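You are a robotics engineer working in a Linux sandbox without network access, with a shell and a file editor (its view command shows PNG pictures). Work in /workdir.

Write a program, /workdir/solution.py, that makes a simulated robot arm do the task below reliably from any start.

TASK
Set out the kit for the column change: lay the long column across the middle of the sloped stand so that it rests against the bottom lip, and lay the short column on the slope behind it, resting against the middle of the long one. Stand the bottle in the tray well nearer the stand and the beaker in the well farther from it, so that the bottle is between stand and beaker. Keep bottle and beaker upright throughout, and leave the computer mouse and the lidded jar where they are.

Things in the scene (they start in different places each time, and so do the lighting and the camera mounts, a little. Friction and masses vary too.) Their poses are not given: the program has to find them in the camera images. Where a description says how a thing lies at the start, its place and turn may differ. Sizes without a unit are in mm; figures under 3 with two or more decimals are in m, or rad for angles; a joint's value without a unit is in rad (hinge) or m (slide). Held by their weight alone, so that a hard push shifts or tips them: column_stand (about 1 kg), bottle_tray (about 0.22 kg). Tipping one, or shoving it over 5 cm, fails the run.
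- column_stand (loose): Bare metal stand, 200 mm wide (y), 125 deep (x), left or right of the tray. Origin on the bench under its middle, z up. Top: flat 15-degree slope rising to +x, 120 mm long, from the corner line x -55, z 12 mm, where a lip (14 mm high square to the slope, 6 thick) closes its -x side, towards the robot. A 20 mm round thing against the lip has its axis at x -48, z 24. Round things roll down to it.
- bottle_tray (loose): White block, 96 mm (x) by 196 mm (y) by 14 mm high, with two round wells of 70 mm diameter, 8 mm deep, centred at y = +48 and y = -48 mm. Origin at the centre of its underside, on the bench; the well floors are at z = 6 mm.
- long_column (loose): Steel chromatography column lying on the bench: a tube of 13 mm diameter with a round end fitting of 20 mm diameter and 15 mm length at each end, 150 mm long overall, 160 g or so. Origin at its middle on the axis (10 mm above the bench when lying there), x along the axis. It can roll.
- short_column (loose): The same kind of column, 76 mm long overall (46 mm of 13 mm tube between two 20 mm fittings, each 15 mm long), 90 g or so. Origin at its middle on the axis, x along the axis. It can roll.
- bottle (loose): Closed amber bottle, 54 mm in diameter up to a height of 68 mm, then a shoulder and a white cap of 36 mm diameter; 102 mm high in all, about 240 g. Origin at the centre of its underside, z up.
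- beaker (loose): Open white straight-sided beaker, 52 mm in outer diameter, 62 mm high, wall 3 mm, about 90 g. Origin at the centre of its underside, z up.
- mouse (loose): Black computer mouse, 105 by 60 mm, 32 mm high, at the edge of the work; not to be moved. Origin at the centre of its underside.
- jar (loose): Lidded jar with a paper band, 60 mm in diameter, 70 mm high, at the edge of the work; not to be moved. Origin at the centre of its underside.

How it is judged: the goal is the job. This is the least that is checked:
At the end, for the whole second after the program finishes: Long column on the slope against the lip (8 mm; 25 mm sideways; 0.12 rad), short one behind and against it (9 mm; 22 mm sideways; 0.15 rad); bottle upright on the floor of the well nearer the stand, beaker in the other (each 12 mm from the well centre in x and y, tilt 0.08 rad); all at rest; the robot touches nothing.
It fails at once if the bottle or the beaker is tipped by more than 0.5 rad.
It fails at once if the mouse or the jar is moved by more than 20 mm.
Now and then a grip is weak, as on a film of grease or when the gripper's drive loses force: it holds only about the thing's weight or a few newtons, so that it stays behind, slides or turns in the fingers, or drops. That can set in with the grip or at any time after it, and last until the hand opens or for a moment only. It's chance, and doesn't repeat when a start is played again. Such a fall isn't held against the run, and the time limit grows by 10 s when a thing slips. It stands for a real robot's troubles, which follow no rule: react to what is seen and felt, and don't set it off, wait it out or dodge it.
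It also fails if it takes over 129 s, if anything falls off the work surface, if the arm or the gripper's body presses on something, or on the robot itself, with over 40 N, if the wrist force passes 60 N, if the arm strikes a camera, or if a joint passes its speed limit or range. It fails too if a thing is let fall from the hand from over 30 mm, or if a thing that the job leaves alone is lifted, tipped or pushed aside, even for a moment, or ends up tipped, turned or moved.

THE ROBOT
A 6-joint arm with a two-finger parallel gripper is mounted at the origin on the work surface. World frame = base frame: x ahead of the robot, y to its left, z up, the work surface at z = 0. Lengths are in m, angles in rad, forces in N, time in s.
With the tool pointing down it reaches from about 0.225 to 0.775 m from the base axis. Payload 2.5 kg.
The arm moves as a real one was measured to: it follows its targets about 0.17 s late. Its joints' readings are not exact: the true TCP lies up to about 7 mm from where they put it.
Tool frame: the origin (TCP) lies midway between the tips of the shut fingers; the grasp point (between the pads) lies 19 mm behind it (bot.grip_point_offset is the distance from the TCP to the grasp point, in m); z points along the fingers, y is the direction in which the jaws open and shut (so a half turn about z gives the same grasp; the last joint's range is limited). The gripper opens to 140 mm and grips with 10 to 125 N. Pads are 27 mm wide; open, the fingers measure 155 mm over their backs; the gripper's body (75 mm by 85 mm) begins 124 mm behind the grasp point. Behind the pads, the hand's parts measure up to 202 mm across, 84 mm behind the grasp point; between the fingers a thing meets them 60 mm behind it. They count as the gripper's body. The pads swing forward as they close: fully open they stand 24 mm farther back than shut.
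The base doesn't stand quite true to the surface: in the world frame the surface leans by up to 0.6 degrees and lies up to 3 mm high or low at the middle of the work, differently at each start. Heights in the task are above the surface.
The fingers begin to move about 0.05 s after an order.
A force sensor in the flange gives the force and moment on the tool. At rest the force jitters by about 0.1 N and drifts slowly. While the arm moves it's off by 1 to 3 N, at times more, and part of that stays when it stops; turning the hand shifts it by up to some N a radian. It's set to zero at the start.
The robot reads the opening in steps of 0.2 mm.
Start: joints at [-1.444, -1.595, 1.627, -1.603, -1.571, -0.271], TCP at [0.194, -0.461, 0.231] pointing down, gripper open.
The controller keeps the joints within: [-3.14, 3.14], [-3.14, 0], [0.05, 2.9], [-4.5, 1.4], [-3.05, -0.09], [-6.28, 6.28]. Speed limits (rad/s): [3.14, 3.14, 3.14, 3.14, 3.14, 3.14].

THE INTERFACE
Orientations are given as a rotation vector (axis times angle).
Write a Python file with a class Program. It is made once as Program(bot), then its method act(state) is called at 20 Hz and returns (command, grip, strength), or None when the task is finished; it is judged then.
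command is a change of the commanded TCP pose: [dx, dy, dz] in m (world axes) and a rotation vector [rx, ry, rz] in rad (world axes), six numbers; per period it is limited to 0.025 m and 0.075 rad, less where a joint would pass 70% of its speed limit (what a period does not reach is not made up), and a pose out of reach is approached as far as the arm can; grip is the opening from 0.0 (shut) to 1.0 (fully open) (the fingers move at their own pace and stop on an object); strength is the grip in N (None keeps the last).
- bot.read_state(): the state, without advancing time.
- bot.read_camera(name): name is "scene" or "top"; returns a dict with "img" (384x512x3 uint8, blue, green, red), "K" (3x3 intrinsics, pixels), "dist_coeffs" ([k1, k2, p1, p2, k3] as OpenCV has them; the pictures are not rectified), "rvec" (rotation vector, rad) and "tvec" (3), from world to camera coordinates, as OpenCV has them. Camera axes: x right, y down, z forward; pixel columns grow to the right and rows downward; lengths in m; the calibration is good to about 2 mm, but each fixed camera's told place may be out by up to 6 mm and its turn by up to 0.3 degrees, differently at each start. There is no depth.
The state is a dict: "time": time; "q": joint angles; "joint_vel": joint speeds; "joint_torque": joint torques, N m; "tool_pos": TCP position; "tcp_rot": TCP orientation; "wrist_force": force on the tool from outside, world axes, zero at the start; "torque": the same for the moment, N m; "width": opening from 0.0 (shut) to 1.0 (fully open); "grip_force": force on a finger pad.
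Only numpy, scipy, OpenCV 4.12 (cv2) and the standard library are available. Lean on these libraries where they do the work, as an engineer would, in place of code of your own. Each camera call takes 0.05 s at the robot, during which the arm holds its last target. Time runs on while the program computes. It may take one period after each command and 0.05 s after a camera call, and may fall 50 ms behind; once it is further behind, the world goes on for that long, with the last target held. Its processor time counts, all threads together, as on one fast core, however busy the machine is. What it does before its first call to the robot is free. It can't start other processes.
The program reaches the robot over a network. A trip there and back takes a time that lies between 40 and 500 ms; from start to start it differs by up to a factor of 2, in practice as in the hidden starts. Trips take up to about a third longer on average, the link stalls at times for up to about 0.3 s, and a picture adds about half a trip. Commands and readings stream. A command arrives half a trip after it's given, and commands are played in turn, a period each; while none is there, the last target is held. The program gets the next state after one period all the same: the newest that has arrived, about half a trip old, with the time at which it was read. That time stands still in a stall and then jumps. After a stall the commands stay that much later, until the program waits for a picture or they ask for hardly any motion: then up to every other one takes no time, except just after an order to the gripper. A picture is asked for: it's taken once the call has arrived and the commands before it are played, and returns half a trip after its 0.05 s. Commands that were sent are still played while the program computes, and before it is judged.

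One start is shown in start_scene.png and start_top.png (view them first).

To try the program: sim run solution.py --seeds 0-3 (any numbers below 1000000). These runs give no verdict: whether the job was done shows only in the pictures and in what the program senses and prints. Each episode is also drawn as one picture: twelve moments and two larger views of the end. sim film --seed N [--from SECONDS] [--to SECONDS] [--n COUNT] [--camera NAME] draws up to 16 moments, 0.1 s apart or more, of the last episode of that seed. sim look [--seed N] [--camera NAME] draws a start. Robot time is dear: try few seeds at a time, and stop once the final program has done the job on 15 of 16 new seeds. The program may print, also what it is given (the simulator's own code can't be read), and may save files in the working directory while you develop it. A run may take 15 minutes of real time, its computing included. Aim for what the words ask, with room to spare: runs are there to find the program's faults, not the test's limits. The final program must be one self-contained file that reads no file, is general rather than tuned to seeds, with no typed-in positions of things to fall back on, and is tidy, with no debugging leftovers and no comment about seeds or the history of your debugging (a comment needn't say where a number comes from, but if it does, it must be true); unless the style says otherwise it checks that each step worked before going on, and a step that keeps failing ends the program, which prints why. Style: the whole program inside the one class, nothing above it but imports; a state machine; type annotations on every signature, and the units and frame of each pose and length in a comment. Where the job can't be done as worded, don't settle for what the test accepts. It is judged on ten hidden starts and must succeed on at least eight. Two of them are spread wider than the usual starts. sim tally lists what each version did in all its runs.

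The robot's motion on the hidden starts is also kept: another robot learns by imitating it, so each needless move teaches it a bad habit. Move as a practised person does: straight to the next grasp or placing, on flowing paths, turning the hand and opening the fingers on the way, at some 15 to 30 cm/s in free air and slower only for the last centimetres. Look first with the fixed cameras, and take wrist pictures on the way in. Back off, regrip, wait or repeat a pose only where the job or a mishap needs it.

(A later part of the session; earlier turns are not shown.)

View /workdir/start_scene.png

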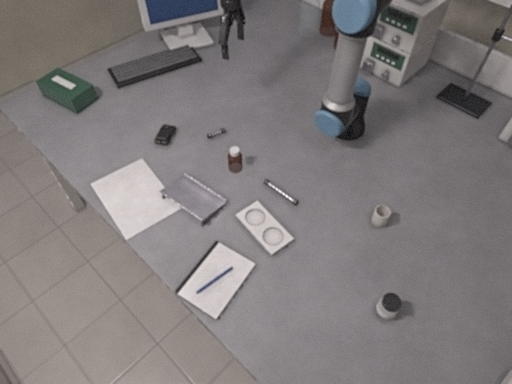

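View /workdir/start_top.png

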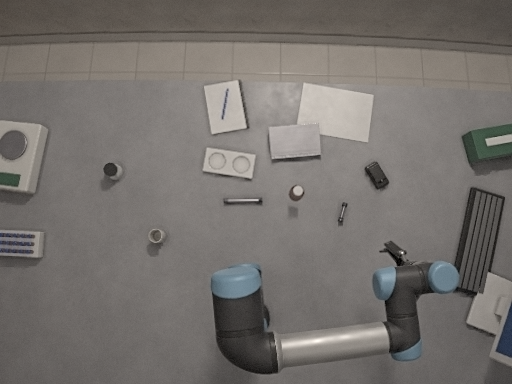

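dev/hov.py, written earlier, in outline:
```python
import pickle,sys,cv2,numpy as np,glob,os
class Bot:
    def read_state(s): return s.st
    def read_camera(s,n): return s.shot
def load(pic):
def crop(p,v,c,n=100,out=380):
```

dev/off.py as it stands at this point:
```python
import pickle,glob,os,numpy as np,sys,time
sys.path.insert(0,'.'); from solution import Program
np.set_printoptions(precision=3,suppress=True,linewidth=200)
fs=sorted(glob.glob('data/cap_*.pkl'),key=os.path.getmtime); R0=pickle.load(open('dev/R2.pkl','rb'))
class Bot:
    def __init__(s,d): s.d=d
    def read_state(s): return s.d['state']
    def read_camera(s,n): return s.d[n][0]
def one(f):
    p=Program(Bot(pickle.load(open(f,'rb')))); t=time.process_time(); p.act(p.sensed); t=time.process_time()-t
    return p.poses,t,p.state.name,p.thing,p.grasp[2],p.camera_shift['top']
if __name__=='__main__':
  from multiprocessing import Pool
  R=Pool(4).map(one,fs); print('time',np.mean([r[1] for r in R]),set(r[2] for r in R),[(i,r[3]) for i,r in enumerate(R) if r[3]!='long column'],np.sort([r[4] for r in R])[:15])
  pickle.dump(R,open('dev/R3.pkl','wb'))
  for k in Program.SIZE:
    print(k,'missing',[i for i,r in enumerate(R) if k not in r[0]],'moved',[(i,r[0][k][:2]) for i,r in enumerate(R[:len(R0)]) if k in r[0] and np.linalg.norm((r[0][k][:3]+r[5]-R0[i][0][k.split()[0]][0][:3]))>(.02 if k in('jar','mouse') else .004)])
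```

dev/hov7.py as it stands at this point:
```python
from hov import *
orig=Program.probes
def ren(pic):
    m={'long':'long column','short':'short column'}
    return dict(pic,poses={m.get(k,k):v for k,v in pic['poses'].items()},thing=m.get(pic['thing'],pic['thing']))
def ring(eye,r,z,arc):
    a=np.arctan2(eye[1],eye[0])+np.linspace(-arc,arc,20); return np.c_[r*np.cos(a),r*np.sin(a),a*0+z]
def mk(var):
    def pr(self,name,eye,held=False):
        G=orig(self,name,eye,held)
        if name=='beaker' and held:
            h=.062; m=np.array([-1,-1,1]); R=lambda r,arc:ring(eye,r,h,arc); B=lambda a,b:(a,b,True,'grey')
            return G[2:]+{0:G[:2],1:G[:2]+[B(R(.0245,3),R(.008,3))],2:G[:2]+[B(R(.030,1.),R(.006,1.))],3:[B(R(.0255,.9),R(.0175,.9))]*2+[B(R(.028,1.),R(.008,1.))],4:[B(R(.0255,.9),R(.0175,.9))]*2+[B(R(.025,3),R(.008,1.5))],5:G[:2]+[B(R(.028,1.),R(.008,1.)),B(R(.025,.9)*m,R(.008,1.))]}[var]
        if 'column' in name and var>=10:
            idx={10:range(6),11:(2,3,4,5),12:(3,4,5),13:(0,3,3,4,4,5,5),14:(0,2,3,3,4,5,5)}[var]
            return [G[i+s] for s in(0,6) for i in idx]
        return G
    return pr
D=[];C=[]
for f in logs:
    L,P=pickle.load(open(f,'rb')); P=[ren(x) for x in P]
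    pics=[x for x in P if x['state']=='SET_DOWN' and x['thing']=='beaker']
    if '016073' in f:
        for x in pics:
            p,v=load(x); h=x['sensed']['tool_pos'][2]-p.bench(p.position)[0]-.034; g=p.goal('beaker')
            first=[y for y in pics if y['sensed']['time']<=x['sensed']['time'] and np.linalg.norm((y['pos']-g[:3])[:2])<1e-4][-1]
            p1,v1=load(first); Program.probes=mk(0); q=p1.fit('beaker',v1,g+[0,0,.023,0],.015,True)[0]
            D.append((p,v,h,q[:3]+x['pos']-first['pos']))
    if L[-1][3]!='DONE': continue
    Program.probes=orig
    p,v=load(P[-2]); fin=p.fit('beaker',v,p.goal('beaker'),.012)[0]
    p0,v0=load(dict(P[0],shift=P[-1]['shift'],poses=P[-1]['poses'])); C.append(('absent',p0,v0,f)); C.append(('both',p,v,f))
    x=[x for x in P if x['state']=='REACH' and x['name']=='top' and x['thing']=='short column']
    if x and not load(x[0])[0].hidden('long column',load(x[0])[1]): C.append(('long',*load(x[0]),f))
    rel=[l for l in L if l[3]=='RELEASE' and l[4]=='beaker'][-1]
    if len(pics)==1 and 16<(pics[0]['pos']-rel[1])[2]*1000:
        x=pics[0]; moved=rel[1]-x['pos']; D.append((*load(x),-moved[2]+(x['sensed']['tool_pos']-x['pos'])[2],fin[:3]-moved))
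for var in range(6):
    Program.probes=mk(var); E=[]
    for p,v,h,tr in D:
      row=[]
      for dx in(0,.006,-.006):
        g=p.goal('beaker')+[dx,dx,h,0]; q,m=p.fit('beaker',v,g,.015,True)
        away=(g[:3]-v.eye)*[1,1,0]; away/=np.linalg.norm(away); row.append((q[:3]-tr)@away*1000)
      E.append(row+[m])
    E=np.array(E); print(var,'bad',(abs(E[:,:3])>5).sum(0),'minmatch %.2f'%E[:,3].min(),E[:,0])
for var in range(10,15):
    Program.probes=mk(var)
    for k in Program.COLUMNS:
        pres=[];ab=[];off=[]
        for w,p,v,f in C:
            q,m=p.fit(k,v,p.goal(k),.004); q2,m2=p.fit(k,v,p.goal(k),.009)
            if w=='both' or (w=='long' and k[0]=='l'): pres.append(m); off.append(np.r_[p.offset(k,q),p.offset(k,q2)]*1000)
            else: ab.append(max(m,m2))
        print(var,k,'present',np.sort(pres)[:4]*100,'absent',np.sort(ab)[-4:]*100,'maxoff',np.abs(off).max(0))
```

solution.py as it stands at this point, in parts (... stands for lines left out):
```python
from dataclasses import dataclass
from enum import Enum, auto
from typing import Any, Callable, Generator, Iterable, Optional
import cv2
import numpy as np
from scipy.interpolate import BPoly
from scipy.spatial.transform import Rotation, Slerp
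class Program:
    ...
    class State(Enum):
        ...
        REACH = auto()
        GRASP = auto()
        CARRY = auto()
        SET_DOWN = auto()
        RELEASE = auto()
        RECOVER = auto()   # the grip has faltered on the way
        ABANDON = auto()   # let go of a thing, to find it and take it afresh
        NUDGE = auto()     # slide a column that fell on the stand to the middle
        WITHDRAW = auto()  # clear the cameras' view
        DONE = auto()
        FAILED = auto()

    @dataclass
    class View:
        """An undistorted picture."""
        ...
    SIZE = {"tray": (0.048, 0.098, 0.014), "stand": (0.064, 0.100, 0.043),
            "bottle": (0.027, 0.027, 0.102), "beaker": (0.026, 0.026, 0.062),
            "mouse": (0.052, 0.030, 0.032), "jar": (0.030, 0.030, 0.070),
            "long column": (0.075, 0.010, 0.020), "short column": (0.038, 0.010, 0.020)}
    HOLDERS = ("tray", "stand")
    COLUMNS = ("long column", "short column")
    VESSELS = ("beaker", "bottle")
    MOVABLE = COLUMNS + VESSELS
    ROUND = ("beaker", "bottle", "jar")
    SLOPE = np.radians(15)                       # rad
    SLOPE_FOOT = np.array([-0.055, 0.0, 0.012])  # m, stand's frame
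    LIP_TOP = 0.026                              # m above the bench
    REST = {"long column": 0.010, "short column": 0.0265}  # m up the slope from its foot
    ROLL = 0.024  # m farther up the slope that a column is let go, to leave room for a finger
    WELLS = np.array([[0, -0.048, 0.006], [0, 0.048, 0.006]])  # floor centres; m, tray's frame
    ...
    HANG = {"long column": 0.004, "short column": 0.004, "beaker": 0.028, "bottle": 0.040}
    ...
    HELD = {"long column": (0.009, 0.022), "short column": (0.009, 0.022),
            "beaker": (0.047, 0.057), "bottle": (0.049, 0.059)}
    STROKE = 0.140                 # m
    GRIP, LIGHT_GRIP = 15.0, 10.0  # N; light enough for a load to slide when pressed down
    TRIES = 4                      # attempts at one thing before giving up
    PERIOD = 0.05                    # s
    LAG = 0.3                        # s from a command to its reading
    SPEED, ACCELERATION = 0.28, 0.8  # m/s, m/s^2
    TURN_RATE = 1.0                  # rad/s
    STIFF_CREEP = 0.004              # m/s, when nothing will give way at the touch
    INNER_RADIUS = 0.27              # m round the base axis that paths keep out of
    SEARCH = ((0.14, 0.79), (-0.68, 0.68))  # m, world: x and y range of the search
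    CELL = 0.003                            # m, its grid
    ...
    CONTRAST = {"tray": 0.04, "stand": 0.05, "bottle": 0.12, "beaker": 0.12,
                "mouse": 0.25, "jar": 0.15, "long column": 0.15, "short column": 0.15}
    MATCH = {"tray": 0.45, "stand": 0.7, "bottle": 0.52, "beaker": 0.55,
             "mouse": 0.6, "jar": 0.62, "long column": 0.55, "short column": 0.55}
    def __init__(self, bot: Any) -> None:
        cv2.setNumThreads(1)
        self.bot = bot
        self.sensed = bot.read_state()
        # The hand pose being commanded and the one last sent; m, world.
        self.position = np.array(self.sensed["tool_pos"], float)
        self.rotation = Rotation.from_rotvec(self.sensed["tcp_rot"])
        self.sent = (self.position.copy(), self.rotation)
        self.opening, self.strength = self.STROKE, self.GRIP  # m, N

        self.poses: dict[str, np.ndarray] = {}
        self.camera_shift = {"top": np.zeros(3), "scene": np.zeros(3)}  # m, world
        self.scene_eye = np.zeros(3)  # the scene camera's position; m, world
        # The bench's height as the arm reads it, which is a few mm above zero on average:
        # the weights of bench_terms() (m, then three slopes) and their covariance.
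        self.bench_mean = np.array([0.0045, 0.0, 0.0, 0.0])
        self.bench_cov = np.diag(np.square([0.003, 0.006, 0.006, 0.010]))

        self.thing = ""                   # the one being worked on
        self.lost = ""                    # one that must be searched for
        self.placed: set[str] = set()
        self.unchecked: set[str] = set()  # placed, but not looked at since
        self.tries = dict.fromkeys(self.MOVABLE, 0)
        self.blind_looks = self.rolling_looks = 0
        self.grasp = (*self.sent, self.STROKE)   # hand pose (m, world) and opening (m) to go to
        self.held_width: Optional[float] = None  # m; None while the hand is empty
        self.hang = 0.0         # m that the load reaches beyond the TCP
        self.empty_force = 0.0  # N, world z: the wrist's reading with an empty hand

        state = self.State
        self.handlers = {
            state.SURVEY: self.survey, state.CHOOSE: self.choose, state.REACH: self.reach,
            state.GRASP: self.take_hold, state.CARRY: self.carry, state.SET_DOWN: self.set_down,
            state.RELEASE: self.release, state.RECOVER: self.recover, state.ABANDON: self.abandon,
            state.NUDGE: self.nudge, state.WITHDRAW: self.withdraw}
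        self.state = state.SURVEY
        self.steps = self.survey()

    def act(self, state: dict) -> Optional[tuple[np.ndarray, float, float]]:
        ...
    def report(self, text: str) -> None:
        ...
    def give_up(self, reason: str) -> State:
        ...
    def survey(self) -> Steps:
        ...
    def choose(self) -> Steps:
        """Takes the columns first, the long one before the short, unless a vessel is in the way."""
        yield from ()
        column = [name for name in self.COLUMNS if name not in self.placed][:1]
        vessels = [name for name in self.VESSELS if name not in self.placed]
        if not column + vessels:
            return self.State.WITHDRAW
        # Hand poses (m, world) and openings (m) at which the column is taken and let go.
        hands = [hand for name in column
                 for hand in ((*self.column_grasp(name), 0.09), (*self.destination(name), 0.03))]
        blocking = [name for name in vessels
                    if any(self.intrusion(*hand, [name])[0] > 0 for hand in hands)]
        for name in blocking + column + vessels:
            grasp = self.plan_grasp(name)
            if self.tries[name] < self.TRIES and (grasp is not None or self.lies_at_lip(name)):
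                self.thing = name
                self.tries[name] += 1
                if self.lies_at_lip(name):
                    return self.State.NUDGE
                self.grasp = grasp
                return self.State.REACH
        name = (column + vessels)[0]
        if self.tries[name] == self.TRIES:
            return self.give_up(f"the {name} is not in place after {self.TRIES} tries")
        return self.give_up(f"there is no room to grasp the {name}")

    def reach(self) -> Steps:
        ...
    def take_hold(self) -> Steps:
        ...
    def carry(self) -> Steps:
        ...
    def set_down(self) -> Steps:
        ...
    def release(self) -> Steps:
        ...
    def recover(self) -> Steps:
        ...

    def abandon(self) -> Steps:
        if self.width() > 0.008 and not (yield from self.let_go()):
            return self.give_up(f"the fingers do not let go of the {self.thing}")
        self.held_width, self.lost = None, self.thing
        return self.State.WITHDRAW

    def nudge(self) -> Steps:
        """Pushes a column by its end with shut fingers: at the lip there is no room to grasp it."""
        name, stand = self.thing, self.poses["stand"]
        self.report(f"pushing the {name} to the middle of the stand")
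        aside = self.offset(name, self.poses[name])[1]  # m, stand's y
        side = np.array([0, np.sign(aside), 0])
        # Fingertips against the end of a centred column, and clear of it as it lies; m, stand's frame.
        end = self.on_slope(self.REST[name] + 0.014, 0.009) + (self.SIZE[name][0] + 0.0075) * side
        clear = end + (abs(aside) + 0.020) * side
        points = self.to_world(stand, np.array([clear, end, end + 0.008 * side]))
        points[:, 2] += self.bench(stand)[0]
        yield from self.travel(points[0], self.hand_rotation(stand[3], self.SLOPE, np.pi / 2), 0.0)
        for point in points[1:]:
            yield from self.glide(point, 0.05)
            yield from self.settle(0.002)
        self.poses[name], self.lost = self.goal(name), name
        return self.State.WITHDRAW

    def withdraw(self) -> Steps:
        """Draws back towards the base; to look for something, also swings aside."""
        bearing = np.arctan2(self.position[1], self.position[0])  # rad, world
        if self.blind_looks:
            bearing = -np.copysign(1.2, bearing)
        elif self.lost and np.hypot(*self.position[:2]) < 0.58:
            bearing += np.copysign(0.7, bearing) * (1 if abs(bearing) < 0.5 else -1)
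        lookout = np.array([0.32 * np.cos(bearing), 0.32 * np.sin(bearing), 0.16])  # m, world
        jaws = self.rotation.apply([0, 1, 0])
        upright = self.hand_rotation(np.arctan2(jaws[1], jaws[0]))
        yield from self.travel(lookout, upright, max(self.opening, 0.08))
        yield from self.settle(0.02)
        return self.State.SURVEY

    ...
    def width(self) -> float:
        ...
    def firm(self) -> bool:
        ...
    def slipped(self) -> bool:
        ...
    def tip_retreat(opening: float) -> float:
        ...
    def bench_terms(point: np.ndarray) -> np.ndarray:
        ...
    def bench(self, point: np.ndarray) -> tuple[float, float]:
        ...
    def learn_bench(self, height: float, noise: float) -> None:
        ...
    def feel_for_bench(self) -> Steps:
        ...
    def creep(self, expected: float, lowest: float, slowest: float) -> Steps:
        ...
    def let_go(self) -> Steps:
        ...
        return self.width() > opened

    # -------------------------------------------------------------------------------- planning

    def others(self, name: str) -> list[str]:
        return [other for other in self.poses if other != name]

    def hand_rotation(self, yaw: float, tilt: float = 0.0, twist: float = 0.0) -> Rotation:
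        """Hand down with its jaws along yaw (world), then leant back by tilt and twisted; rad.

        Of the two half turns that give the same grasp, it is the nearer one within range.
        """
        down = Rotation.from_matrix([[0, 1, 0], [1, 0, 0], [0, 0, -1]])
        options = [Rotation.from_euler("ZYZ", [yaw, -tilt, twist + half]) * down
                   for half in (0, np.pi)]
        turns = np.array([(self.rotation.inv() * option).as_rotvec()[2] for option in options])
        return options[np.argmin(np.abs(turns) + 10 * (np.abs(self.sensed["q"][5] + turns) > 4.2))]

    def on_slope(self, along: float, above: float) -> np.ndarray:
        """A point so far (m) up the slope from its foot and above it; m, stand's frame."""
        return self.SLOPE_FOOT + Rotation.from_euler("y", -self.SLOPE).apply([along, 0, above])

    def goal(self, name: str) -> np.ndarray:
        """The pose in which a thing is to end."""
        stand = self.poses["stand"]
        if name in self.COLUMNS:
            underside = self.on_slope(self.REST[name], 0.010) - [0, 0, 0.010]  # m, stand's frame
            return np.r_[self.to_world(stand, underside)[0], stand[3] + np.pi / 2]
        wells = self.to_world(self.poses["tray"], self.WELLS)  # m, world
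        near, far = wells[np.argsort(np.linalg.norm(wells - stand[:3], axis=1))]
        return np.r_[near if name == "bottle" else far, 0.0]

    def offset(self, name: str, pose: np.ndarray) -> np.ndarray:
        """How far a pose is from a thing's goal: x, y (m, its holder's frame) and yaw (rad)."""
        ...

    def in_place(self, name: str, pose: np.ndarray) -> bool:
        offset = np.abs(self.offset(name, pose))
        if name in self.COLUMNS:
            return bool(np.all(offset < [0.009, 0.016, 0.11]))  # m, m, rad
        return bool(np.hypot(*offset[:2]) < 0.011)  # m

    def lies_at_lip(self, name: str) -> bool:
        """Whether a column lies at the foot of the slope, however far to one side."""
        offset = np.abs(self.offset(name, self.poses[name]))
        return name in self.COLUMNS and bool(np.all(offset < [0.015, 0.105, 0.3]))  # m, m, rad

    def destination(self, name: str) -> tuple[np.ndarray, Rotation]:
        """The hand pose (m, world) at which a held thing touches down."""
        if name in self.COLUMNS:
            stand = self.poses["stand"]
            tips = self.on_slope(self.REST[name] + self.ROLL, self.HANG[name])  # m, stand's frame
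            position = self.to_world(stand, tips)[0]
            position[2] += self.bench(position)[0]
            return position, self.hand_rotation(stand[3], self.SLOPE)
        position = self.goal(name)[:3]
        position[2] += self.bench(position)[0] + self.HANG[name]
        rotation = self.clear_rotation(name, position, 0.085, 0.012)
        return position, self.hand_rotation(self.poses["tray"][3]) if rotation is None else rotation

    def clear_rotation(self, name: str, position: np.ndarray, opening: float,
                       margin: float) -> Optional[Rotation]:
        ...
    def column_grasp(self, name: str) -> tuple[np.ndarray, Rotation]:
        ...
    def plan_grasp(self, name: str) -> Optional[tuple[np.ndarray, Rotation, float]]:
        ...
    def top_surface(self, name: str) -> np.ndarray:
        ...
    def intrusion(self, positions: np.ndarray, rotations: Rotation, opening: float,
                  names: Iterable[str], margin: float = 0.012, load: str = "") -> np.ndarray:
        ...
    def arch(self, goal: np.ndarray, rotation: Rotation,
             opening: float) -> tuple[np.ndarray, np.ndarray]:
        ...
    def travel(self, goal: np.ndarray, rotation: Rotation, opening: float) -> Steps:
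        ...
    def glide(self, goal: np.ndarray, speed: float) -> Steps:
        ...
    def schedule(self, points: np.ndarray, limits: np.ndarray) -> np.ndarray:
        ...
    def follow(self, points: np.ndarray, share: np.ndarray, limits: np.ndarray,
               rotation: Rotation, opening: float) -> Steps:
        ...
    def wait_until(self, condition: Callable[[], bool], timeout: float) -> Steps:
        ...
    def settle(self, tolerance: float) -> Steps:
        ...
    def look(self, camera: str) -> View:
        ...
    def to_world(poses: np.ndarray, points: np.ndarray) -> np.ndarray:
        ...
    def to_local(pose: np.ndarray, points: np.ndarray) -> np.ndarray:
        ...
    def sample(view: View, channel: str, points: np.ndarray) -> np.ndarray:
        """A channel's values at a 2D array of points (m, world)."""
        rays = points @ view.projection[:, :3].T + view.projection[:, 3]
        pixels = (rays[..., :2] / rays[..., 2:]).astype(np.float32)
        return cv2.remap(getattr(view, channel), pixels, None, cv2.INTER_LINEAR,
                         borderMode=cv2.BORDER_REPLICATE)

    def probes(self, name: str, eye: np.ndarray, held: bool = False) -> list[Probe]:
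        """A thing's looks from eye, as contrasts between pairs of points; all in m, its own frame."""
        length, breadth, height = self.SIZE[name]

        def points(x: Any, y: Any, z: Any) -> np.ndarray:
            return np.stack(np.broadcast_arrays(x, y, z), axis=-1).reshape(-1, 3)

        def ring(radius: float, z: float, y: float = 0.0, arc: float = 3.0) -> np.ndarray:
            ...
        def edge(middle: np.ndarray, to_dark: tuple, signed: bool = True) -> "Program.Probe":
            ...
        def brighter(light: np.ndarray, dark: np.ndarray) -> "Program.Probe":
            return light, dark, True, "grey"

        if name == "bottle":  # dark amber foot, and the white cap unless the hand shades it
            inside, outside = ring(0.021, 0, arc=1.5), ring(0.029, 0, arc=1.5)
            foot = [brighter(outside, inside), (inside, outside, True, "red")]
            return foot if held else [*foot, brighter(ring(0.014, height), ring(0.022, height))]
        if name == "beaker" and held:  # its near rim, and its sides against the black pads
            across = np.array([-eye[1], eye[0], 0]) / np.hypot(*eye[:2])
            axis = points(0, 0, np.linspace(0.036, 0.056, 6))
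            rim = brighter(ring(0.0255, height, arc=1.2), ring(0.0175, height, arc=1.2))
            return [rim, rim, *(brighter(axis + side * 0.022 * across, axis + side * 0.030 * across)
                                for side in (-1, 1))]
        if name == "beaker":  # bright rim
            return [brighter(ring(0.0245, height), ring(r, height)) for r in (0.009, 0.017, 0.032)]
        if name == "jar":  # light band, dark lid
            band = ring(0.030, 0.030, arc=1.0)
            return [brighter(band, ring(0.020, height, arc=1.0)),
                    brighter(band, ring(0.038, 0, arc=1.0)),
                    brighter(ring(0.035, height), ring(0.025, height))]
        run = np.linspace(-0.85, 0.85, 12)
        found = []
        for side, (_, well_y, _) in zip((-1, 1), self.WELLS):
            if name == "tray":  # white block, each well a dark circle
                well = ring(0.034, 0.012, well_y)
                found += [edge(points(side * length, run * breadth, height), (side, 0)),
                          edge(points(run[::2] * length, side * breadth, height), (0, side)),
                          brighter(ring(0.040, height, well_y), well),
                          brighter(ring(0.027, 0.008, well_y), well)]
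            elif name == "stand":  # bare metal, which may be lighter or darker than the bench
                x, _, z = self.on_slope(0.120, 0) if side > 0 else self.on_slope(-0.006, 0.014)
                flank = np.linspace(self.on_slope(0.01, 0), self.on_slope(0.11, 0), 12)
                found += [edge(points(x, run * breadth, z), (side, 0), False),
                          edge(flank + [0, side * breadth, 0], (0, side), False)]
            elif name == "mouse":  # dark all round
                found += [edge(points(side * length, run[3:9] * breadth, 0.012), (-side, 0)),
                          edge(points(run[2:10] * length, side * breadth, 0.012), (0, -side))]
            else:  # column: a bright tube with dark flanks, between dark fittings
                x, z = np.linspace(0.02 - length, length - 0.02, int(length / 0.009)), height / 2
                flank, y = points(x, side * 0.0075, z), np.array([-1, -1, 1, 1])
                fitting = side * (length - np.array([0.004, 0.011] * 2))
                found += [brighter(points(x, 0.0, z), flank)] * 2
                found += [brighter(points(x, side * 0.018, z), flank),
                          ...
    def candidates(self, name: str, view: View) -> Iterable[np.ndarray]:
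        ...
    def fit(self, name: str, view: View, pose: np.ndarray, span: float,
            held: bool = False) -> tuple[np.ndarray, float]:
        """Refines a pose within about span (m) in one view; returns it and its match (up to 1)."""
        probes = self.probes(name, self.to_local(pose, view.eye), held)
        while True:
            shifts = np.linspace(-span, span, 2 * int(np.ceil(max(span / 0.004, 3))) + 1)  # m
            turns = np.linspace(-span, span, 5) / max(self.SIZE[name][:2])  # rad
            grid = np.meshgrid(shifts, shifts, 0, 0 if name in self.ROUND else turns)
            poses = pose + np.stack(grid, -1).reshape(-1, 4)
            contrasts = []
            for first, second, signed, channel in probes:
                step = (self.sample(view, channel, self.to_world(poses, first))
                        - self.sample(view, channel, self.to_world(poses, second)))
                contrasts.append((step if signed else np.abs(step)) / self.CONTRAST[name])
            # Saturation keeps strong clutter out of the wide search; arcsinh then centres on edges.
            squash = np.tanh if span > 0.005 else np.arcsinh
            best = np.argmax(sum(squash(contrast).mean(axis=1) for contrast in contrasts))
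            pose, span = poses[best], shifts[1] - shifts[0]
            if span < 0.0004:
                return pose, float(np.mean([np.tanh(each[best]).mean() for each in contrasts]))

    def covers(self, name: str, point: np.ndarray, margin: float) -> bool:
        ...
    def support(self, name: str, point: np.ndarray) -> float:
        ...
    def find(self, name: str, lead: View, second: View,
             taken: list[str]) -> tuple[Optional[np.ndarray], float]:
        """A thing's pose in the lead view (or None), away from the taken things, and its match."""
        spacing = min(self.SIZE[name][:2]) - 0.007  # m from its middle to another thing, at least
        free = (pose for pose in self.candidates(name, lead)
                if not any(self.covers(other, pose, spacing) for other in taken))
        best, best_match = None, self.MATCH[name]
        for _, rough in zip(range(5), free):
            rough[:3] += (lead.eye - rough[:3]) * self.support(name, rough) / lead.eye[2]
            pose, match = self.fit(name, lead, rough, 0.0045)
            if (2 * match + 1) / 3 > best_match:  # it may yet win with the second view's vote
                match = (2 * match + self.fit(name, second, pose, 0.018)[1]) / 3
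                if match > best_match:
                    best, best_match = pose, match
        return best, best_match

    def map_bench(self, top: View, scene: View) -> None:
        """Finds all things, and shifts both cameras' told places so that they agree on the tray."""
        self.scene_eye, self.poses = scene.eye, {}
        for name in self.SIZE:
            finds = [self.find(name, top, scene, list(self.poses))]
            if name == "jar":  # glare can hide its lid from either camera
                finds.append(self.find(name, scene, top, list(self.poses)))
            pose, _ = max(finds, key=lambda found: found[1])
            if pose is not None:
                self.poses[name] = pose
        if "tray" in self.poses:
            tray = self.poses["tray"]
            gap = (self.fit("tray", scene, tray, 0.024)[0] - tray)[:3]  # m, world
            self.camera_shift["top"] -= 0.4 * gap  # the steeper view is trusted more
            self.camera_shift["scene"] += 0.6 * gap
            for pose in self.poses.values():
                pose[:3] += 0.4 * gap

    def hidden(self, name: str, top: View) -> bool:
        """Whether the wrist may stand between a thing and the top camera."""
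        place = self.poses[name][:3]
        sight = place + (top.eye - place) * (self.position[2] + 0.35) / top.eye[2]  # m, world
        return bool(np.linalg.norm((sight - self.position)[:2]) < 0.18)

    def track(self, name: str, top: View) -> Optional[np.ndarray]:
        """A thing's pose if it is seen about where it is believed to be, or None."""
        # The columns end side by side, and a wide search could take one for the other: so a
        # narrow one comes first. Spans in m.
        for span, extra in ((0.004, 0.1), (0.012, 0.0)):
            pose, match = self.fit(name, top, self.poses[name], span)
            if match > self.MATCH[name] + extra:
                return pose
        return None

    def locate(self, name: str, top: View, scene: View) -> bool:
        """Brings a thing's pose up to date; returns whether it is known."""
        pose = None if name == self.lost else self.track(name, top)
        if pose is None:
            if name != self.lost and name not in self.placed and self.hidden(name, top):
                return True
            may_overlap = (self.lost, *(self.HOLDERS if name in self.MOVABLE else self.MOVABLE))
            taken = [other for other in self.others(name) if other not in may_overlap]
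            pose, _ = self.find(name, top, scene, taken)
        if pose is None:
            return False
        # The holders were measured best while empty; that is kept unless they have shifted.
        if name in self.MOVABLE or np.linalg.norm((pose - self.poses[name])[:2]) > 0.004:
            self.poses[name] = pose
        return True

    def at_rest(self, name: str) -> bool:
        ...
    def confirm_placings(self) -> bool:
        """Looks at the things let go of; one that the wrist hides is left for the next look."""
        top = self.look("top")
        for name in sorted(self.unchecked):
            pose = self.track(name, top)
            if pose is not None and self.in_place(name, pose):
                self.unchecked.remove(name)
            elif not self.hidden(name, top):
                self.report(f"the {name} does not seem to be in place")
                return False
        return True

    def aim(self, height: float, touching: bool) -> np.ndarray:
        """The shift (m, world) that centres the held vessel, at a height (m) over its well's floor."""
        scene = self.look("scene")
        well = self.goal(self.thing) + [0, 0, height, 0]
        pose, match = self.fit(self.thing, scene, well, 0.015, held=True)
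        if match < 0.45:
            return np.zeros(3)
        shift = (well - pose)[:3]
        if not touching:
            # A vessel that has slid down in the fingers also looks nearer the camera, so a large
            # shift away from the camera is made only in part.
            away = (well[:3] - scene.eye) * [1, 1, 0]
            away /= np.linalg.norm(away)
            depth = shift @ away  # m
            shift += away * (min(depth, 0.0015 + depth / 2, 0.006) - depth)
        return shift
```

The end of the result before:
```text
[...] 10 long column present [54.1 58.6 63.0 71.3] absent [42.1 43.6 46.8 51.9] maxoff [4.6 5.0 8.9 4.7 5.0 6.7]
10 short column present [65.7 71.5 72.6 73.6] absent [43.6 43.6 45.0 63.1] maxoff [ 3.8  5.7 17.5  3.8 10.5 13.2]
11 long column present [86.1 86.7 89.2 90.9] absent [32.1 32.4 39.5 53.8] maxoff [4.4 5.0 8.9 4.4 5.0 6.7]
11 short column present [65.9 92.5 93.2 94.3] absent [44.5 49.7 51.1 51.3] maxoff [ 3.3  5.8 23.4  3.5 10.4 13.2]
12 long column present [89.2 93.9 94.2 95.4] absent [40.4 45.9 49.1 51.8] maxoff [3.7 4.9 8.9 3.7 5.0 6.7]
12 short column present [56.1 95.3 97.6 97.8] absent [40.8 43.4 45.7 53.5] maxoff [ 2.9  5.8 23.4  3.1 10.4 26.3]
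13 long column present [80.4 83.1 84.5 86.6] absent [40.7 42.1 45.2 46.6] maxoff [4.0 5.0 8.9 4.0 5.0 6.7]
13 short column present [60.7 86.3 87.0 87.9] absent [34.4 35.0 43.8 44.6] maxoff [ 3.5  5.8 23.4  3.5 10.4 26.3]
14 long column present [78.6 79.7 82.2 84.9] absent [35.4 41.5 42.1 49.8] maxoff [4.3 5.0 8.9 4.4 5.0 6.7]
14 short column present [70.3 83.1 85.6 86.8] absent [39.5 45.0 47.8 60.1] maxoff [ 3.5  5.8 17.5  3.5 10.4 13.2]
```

```bash
cd /workdir; cat >> dev/hov7.py <<'E'
Program.probes=mk(3); ims=[]
for p,v,h,tr in D[12:20]:
    g=p.goal('beaker')+[0,0,h,0]; q,m=p.fit('beaker',v,g,.015,True); im,draw=crop(p,v,g[:3]+[0,0,.04],60,460); t=np.linspace(0,6.28,24)
    draw(q[:3]+np.c_[.023*np.cos(t),.023*np.sin(t),t*0+.062],(0,0,255)); draw(np.r_[tr[:2],g[2]]+np.c_[.023*np.cos(t),.023*np.sin(t),t*0+.062],(0,255,0)); ims.append(im)
cv2.imwrite('pics/z.png',np.vstack([np.hstack(ims[i:i+4]) for i in range(0,len(ims),4)]))
E
python3 dev/hov7.py >/dev/null
```

View /workdir/pics/z.png

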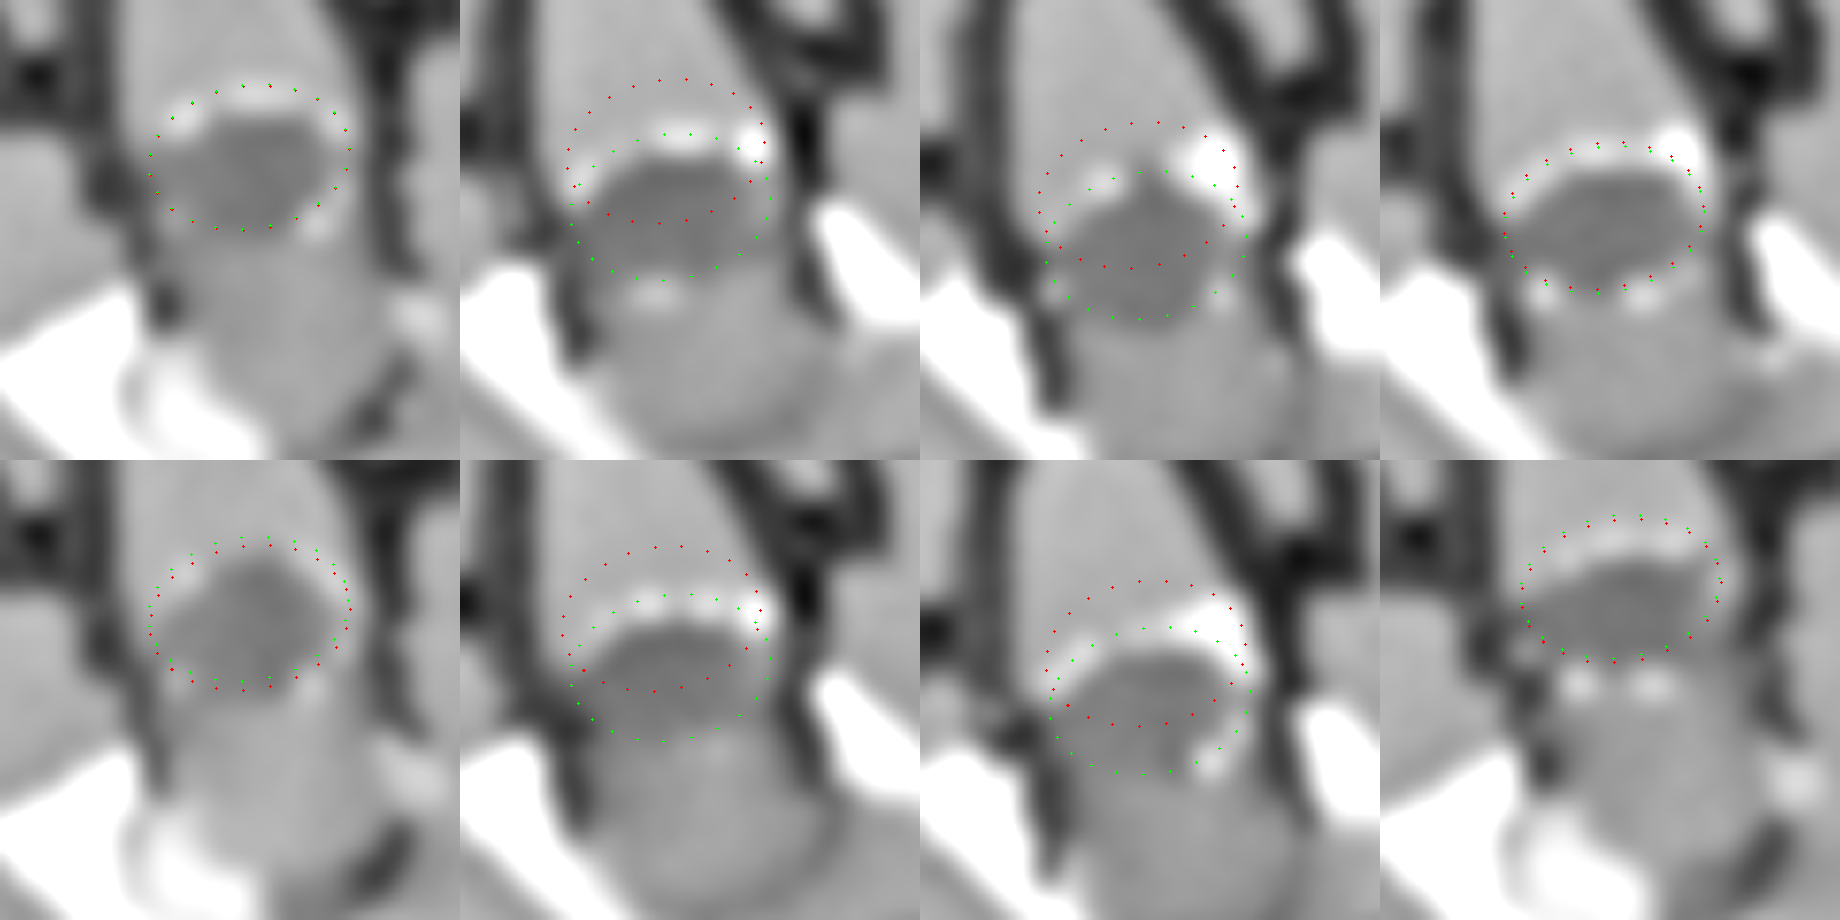

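```bash
cd /workdir; sed -i 's/np.linspace(0.036, 0.056, 6)/np.linspace(0.060, 0.080, 6)/' solution.py; sed -i 's/for var in range(10,15)/for var in ()/; s/row.append((q\[:3\]-tr)@away\*1000)/row.append((q[:3]-tr)@away*1000); lat=(q[:3]-tr)@np.cross([0,0,1],away)*1000/; s/E.append(row+\[m\])/E.append(row+[m,lat])/; s/,E\[:,0\])/,E[:,0],"lat",E[:,4].mean().round(1),E[:,4].std().round(1))/' dev/hov7.py; python3 dev/hov7.py
```

```text
0 bad [4 3 4] minmatch 0.64 [-0.8  2.3 -0.1 -3.2  0.4  0.8 -0.7  0.3  0.3 -2.3  0.6  2.4 -0.4 22.6 11.6  2.6 -0.1 19.8 11.1 -0.9 -3.5  0.3] lat 0.7 1.5
1 bad [2 2 3] minmatch 0.50 [-1.7  1.9 -1.1 -4.4 -0.8  1.2 -1.4 -0.1 -0.2 -2.8  0.0  2.4 -0.7  3.9  1.0  2.1 -0.4  8.0  6.0 -1.5 -3.6  0.3] lat 0.6 1.5
2 bad [3 3 3] minmatch 0.60 [-2.3  2.8 -0.2 -2.8 -0.8 -1.0 -2.5  0.7  0.5 -3.3  0.7  2.6 -0.0  2.5 13.6  2.7  0.3 15.6 12.3  0.6 -2.8  0.5] lat 0.6 1.5
3 bad [2 1 3] minmatch 0.66 [-2.0  2.1 -0.9 -3.0 -0.5  0.5 -2.8 -0.0 -0.2 -3.0 -0.3  1.8 -0.5 -1.2 13.3  1.7 -1.3 16.4  3.7 -1.6 -3.4 -0.3] lat 0.6 1.6
4 bad [2 1 3] minmatch 0.69 [-1.9  1.7 -1.6 -3.8 -1.3  1.0 -2.5 -0.1 -0.4 -2.8 -0.3  2.0 -0.9  0.2 13.5  1.8 -1.5 15.4  4.2 -2.7 -3.7 -0.2] lat 0.5 1.6
5 bad [4 2 3] minmatch 0.59 [-2.6  2.4 -2.6 -4.9 -2.7  0.6 -2.7  0.3 -0.2 -2.3  0.1  2.5 -0.7 14.4 13.2  1.7 -0.4 16.2 10.8 -0.8 -3.4  0.7] lat 0.5 1.6
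```

```bash
cd /workdir; python3 - <<'E'
s=open('dev/hov7.py').read()
a=s.index("            return G[2:]+{"); b=s.index("        if 'column' in name and var")
s=s[:a]+'''            near=B(R(.0255,1.),R(.0175,1.)); full=B(R(.0245,3),R(.008,3)); f2=B(R(.0245,3),R(.017,3)); wall=B(R(.028,1.),R(.008,1.))
            return {0:[near,near,wall],1:[near,near,full],2:[near,near,wall,full]*2+G[2:],3:[near,near,wall]*3+G[2:],4:[near,wall,f2]*2+G[2:],5:[near,near,wall,f2]*2+G[2:]}[var]
'''+s[b:]
open('dev/hov7.py','w').write(s)
E
python3 dev/hov7.py
```

```text
0 bad [4 4 4] minmatch 0.45 [-9.0  1.3 -1.4 -2.5 -1.4 -0.3 -7.3  0.0 -0.1 -3.2 -2.3  0.8 -0.4 -2.7  4.7  1.3  0.4 18.0  8.4 -0.4 -4.3 -0.5] lat -0.8 5.2
1 bad [2 3 2] minmatch 0.41 [-9.7  1.2 -2.0 -3.5 -3.9 -0.1 -2.3  0.0 -0.9 -3.2 -2.0  1.3 -0.5 -0.8  0.3  1.2 -0.1  2.5  5.9 -1.5 -4.4 -0.4] lat 0.4 1.6
2 bad [2 2 3] minmatch 0.52 [-2.9  1.5 -1.9 -3.6 -2.0  0.2 -2.9 -0.0 -0.8 -2.9 -1.2  1.4 -0.5 -0.6  0.7  1.4  0.4  6.2  5.9 -1.1 -3.7 -0.4] lat 0.4 1.5
3 bad [3 2 3] minmatch 0.55 [-2.1  1.7 -1.0 -3.0 -0.9  0.5 -3.0 -0.0 -0.1 -2.9 -1.3  1.2 -0.5 -1.7 13.0  1.5  0.4 18.0  8.4 -0.7 -3.9 -0.5] lat 0.4 1.5
4 bad [0 0 3] minmatch 0.42 [-2.5  2.3 -3.1 -3.8 -2.2 -1.2 -3.1 -0.5 -0.7 -2.8 -1.2  2.3 -2.0 -1.1  0.9  0.5 -0.4  1.1  3.9 -2.2 -3.6 -0.1] lat 0.6 1.4
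5 bad [0 0 3] minmatch 0.45 [-2.1  2.0 -2.6 -3.2 -1.5 -0.7 -2.8 -0.4 -0.3 -2.9 -1.6  1.8 -1.3 -1.4  0.5  0.9 -0.4  1.2  4.2 -1.6 -3.7 -0.1] lat 0.6 1.4
```

```bash
cd /workdir; python3 - <<'E'
s=open('solution.py').read()
def rep(a,b):
    global s
    assert a in s,a
    s=s.replace(a,b)
def cut(a,b,new=''):
    global s
    i=s.index(a); j=s.index(b,i); s=s[:i]+new+s[j:]
# no nudge
cut("        NUDGE = auto()","        WITHDRAW = auto()")
rep("            state.NUDGE: self.nudge, state.WITHDRAW","            state.WITHDRAW")
cut("    def nudge(self)","    def withdraw(self)")
cut("    def lies_at_lip(","    def destination(")
cut("            if self.tries[name] < self.TRIES and (grasp","        name = (column + vessels)[0]",'''            if grasp is not None and self.tries[name] < self.TRIES:
                self.thing, self.grasp = name, grasp
                self.tries[name] += 1
                return self.State.REACH
''')
rep('''tilt: float = 0.0, twist: float = 0.0) -> Rotation:
        """Hand down with its jaws along yaw (world), then leant back by tilt and twisted; rad.''','''tilt: float = 0.0) -> Rotation:
        """Hand down with its jaws along yaw (rad, world), leaning back along them by tilt (rad).''')
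rep('''[Rotation.from_euler("ZYZ", [yaw, -tilt, twist + half]) * down
                   for half in (0, np.pi)]''','''[Rotation.from_euler("ZYZ", [yaw, -tilt, half]) * down for half in (0, np.pi)]''')
# short column against the middle of the long one
cut("    def on_slope(self","    def goal(self",'''    def on_slope(self, along: float, above: float) -> np.ndarray:
        """A point so far (m) up the slope from its foot and above it; m, stand's frame."""
        return self.SLOPE_FOOT + Rotation.from_euler("y", -self.SLOPE).apply([along, 0, above])

    def middle(self, name: str) -> np.ndarray:
        """The sideways shift (m, stand's frame) that puts the short column mid-way along the long."""
        if name == "short column" and "long column" in self.placed:
            return self.to_local(self.poses["stand"], self.poses["long column"][:3]) * [0, 1, 0]
        return np.zeros(3)

''')
rep("self.to_world(stand, underside)[0]","self.to_world(stand, underside + self.middle(name))[0]")
rep("            return np.r_[self.to_world(stand, underside + self.middle(name))[0], stand[3] + np.pi / 2]","            position = self.to_world(stand, underside + self.middle(name))[0]\n            return np.r_[position, stand[3] + np.pi / 2]")
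rep("self.to_world(stand, tips)[0]","self.to_world(stand, tips + self.middle(name))[0]")
rep("[0.009, 0.016, 0.11]","[0.009, 0.020, 0.11]")
rep('''                self.unchecked.remove(name)
''','''                self.poses[name] = pose
                self.unchecked.remove(name)
''')
# looks
rep('''eye: np.ndarray, held: bool = False) -> list[Probe]:
        """A thing's looks from eye, as contrasts between pairs of points; all in m, its own frame."""''','''eye: np.ndarray, held: bool = False,
               on_bench: bool = True) -> list[Probe]:
        """A thing's looks from eye, as contrasts between pairs of points; all in m, its own frame."""''')
cut('        if name == "beaker" and held:','        if name == "beaker":  # bright','''        if name == "beaker" and held:  # chiefly its near rim, and the black pads at its sides
            across = np.array([-eye[1], eye[0], 0]) / np.hypot(*eye[:2])
            outward = np.repeat([across, -across], 6, axis=0)
            axis = points(0, 0, np.tile(np.linspace(0.060, 0.080, 6), 2))
            near_rim = brighter(ring(0.0255, height, arc=1.0), ring(0.0175, height, arc=1.0))
            return [near_rim, near_rim, brighter(ring(0.0245, height), ring(0.017, height)),
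                    brighter(ring(0.028, height, arc=1.0), ring(0.008, height, arc=1.0)),
                    brighter(axis + 0.022 * outward, axis + 0.030 * outward)]
''')
rep("            else:  # column: a bright tube with dark flanks, between dark fittings","            else:  # column: a tube with dark flanks, between dark fittings")
rep('''                found += [brighter(points(x, 0.0, z), flank)] * 2
''','''                if on_bench:  # the tube is bright, but not against glare on the stand
                    found += [brighter(points(x, 0.0, z), flank)] * 2
''')
rep("self.to_local(pose, view.eye), held)","self.to_local(pose, view.eye), held, on_bench=pose[2] == 0)")
rep("            pose, match = self.fit(name, lead, rough, 0.0045)\n","            pose, match = self.fit(name, lead, rough, 0.0045)\n")
rep('''                    best, best_match = pose, match
        return best, best_match''','''                    best, best_match = pose, match
        if best is not None and name in self.COLUMNS:  # a glint on a fitting can pass for the tube
            best = max(self.fit(name, lead, self.shifted(best, along), 0.0045) for along in (-0.008, 0, 0.008))
        return best, best_match''')
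cut("        if best is not None and name in self.COLUMNS:","        return best, best_match",'''        if best is not None and name in self.COLUMNS:  # a glint on a fitting can pass for the tube
            starts = self.to_world(best, np.array([[along, 0, 0] for along in (-0.008, 0, 0.008)]))
            fits = [self.fit(name, lead, np.r_[start, best[3]], 0.004) for start in starts]
            best, _ = max(fits, key=lambda fit: fit[1])
''')
cut("    def track(self","        if pose is None:\n            if name != self.lost",'''    def track(self, name: str, top: View, guess: np.ndarray) -> Optional[np.ndarray]:
        """A thing's pose if it is seen near a guess at it, or None."""
        pose, match = self.fit(name, top, guess, 0.015)
        # The lip of the stand looks a little like a column.
        return pose if match > self.MATCH[name] + 0.15 * (name in self.COLUMNS) else None

    def locate(self, name: str, top: View, scene: View) -> bool:
        """Brings a thing's pose up to date; returns whether it is known."""
        # A lost thing may have fallen into place.
        pose = self.track(name, top, self.goal(name) if name == self.lost else self.poses[name])
''')
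rep("pose = self.track(name, top)\n","pose = self.track(name, top, self.poses[name])\n")
rep("if match < 0.45:","if match < 0.3:")
open('solution.py','w').write(s)
E
cat > dev/chk.py <<'E'
from hov import *
def ren(pic):
    m={'long':'long column','short':'short column'}
    return dict(pic,poses={m.get(k,k):v for k,v in pic['poses'].items()},thing=m.get(pic['thing'],pic['thing']),placed=set())
C=[]
for f in logs:
    L,P=pickle.load(open(f,'rb')); P=[ren(x) for x in P]
    if L[-1][3]!='DONE': continue
    C.append((set(),*load(dict(P[0],shift=P[-1]['shift'],poses=P[-1]['poses'])))); C.append((set(Program.SIZE),*load(P[-2])))
    x=[x for x in P if x['state']=='REACH' and x['name']=='top' and x['thing']=='short column']
    if x and not load(x[0])[0].hidden('long column',load(x[0])[1]): C.append(({'long column','x'},*load(x[0])))
for k in Program.MOVABLE+Program.HOLDERS:
    pres=[];ab=[];off=[]
    for w,p,v in C:
        if 'x' in w and 'column' not in k: continue
        g=p.poses[k] if k in p.HOLDERS else p.goal(k); q,m=p.fit(k,v,g,.015)
        if k in w: pres.append(m); off.append((q-g)[[0,1,3]]*1000)
        else: ab.append(m)
    print(k,'present',np.sort(pres)[:4]*100,'absent',np.sort(ab)[-4:]*100,'maxoff',np.abs(off).max(0))
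E
export OMP_NUM_THREADS=1 OPENBLAS_NUM_THREADS=1; python3 dev/chk.py; python3 dev/off.py
```

```text
long column present [84.8 86.9 89.5 90.6] absent [52.2 54.2 55.3 57.1] maxoff [4.7 5.4 8.3]
short column present [92.5 93.2 94.4 94.4] absent [62.2 66.4 72.6 76.6] maxoff [ 3.9 10.4 16.4]
beaker present [67.7 71.0 73.5 73.8] absent [32.3 33.0 34.7 36.3] maxoff [8.3 5.7 0.0]
bottle present [70.1 70.5 70.8 72.2] absent [31.6 35.4 35.7 36.7] maxoff [10.1  6.3  0.0]
tray present [58.3 59.6 59.9 60.6] absent [94.0 94.5 95.1 95.3] maxoff [ 1.3  1.2 31.9]
stand present [97.0 97.2 97.3 99.1] absent [100.0 100.0 100.0 100.0] maxoff [ 1.4  1.1 12.5]
time 0.9477489946770835 {'REACH'} [(6, 'beaker'), (47, 'bottle')] [0.045 0.045 0.05  0.05  0.065 0.075 0.08  0.085 0.09  0.095 0.1   0.1   0.1   0.105 0.105]
tray missing [] moved []
stand missing [] moved []
bottle missing [] moved []
beaker missing [] moved []
mouse missing [] moved []
jar missing [] moved [(3, array([0.582, 0.622])), (27, array([0.494, 0.527])), (48, array([0.567, 0.497])), (74, array([0.58 , 0.509]))]
long column missing [] moved []
short column missing [] moved [(49, array([0.485, 0.016]))]
```

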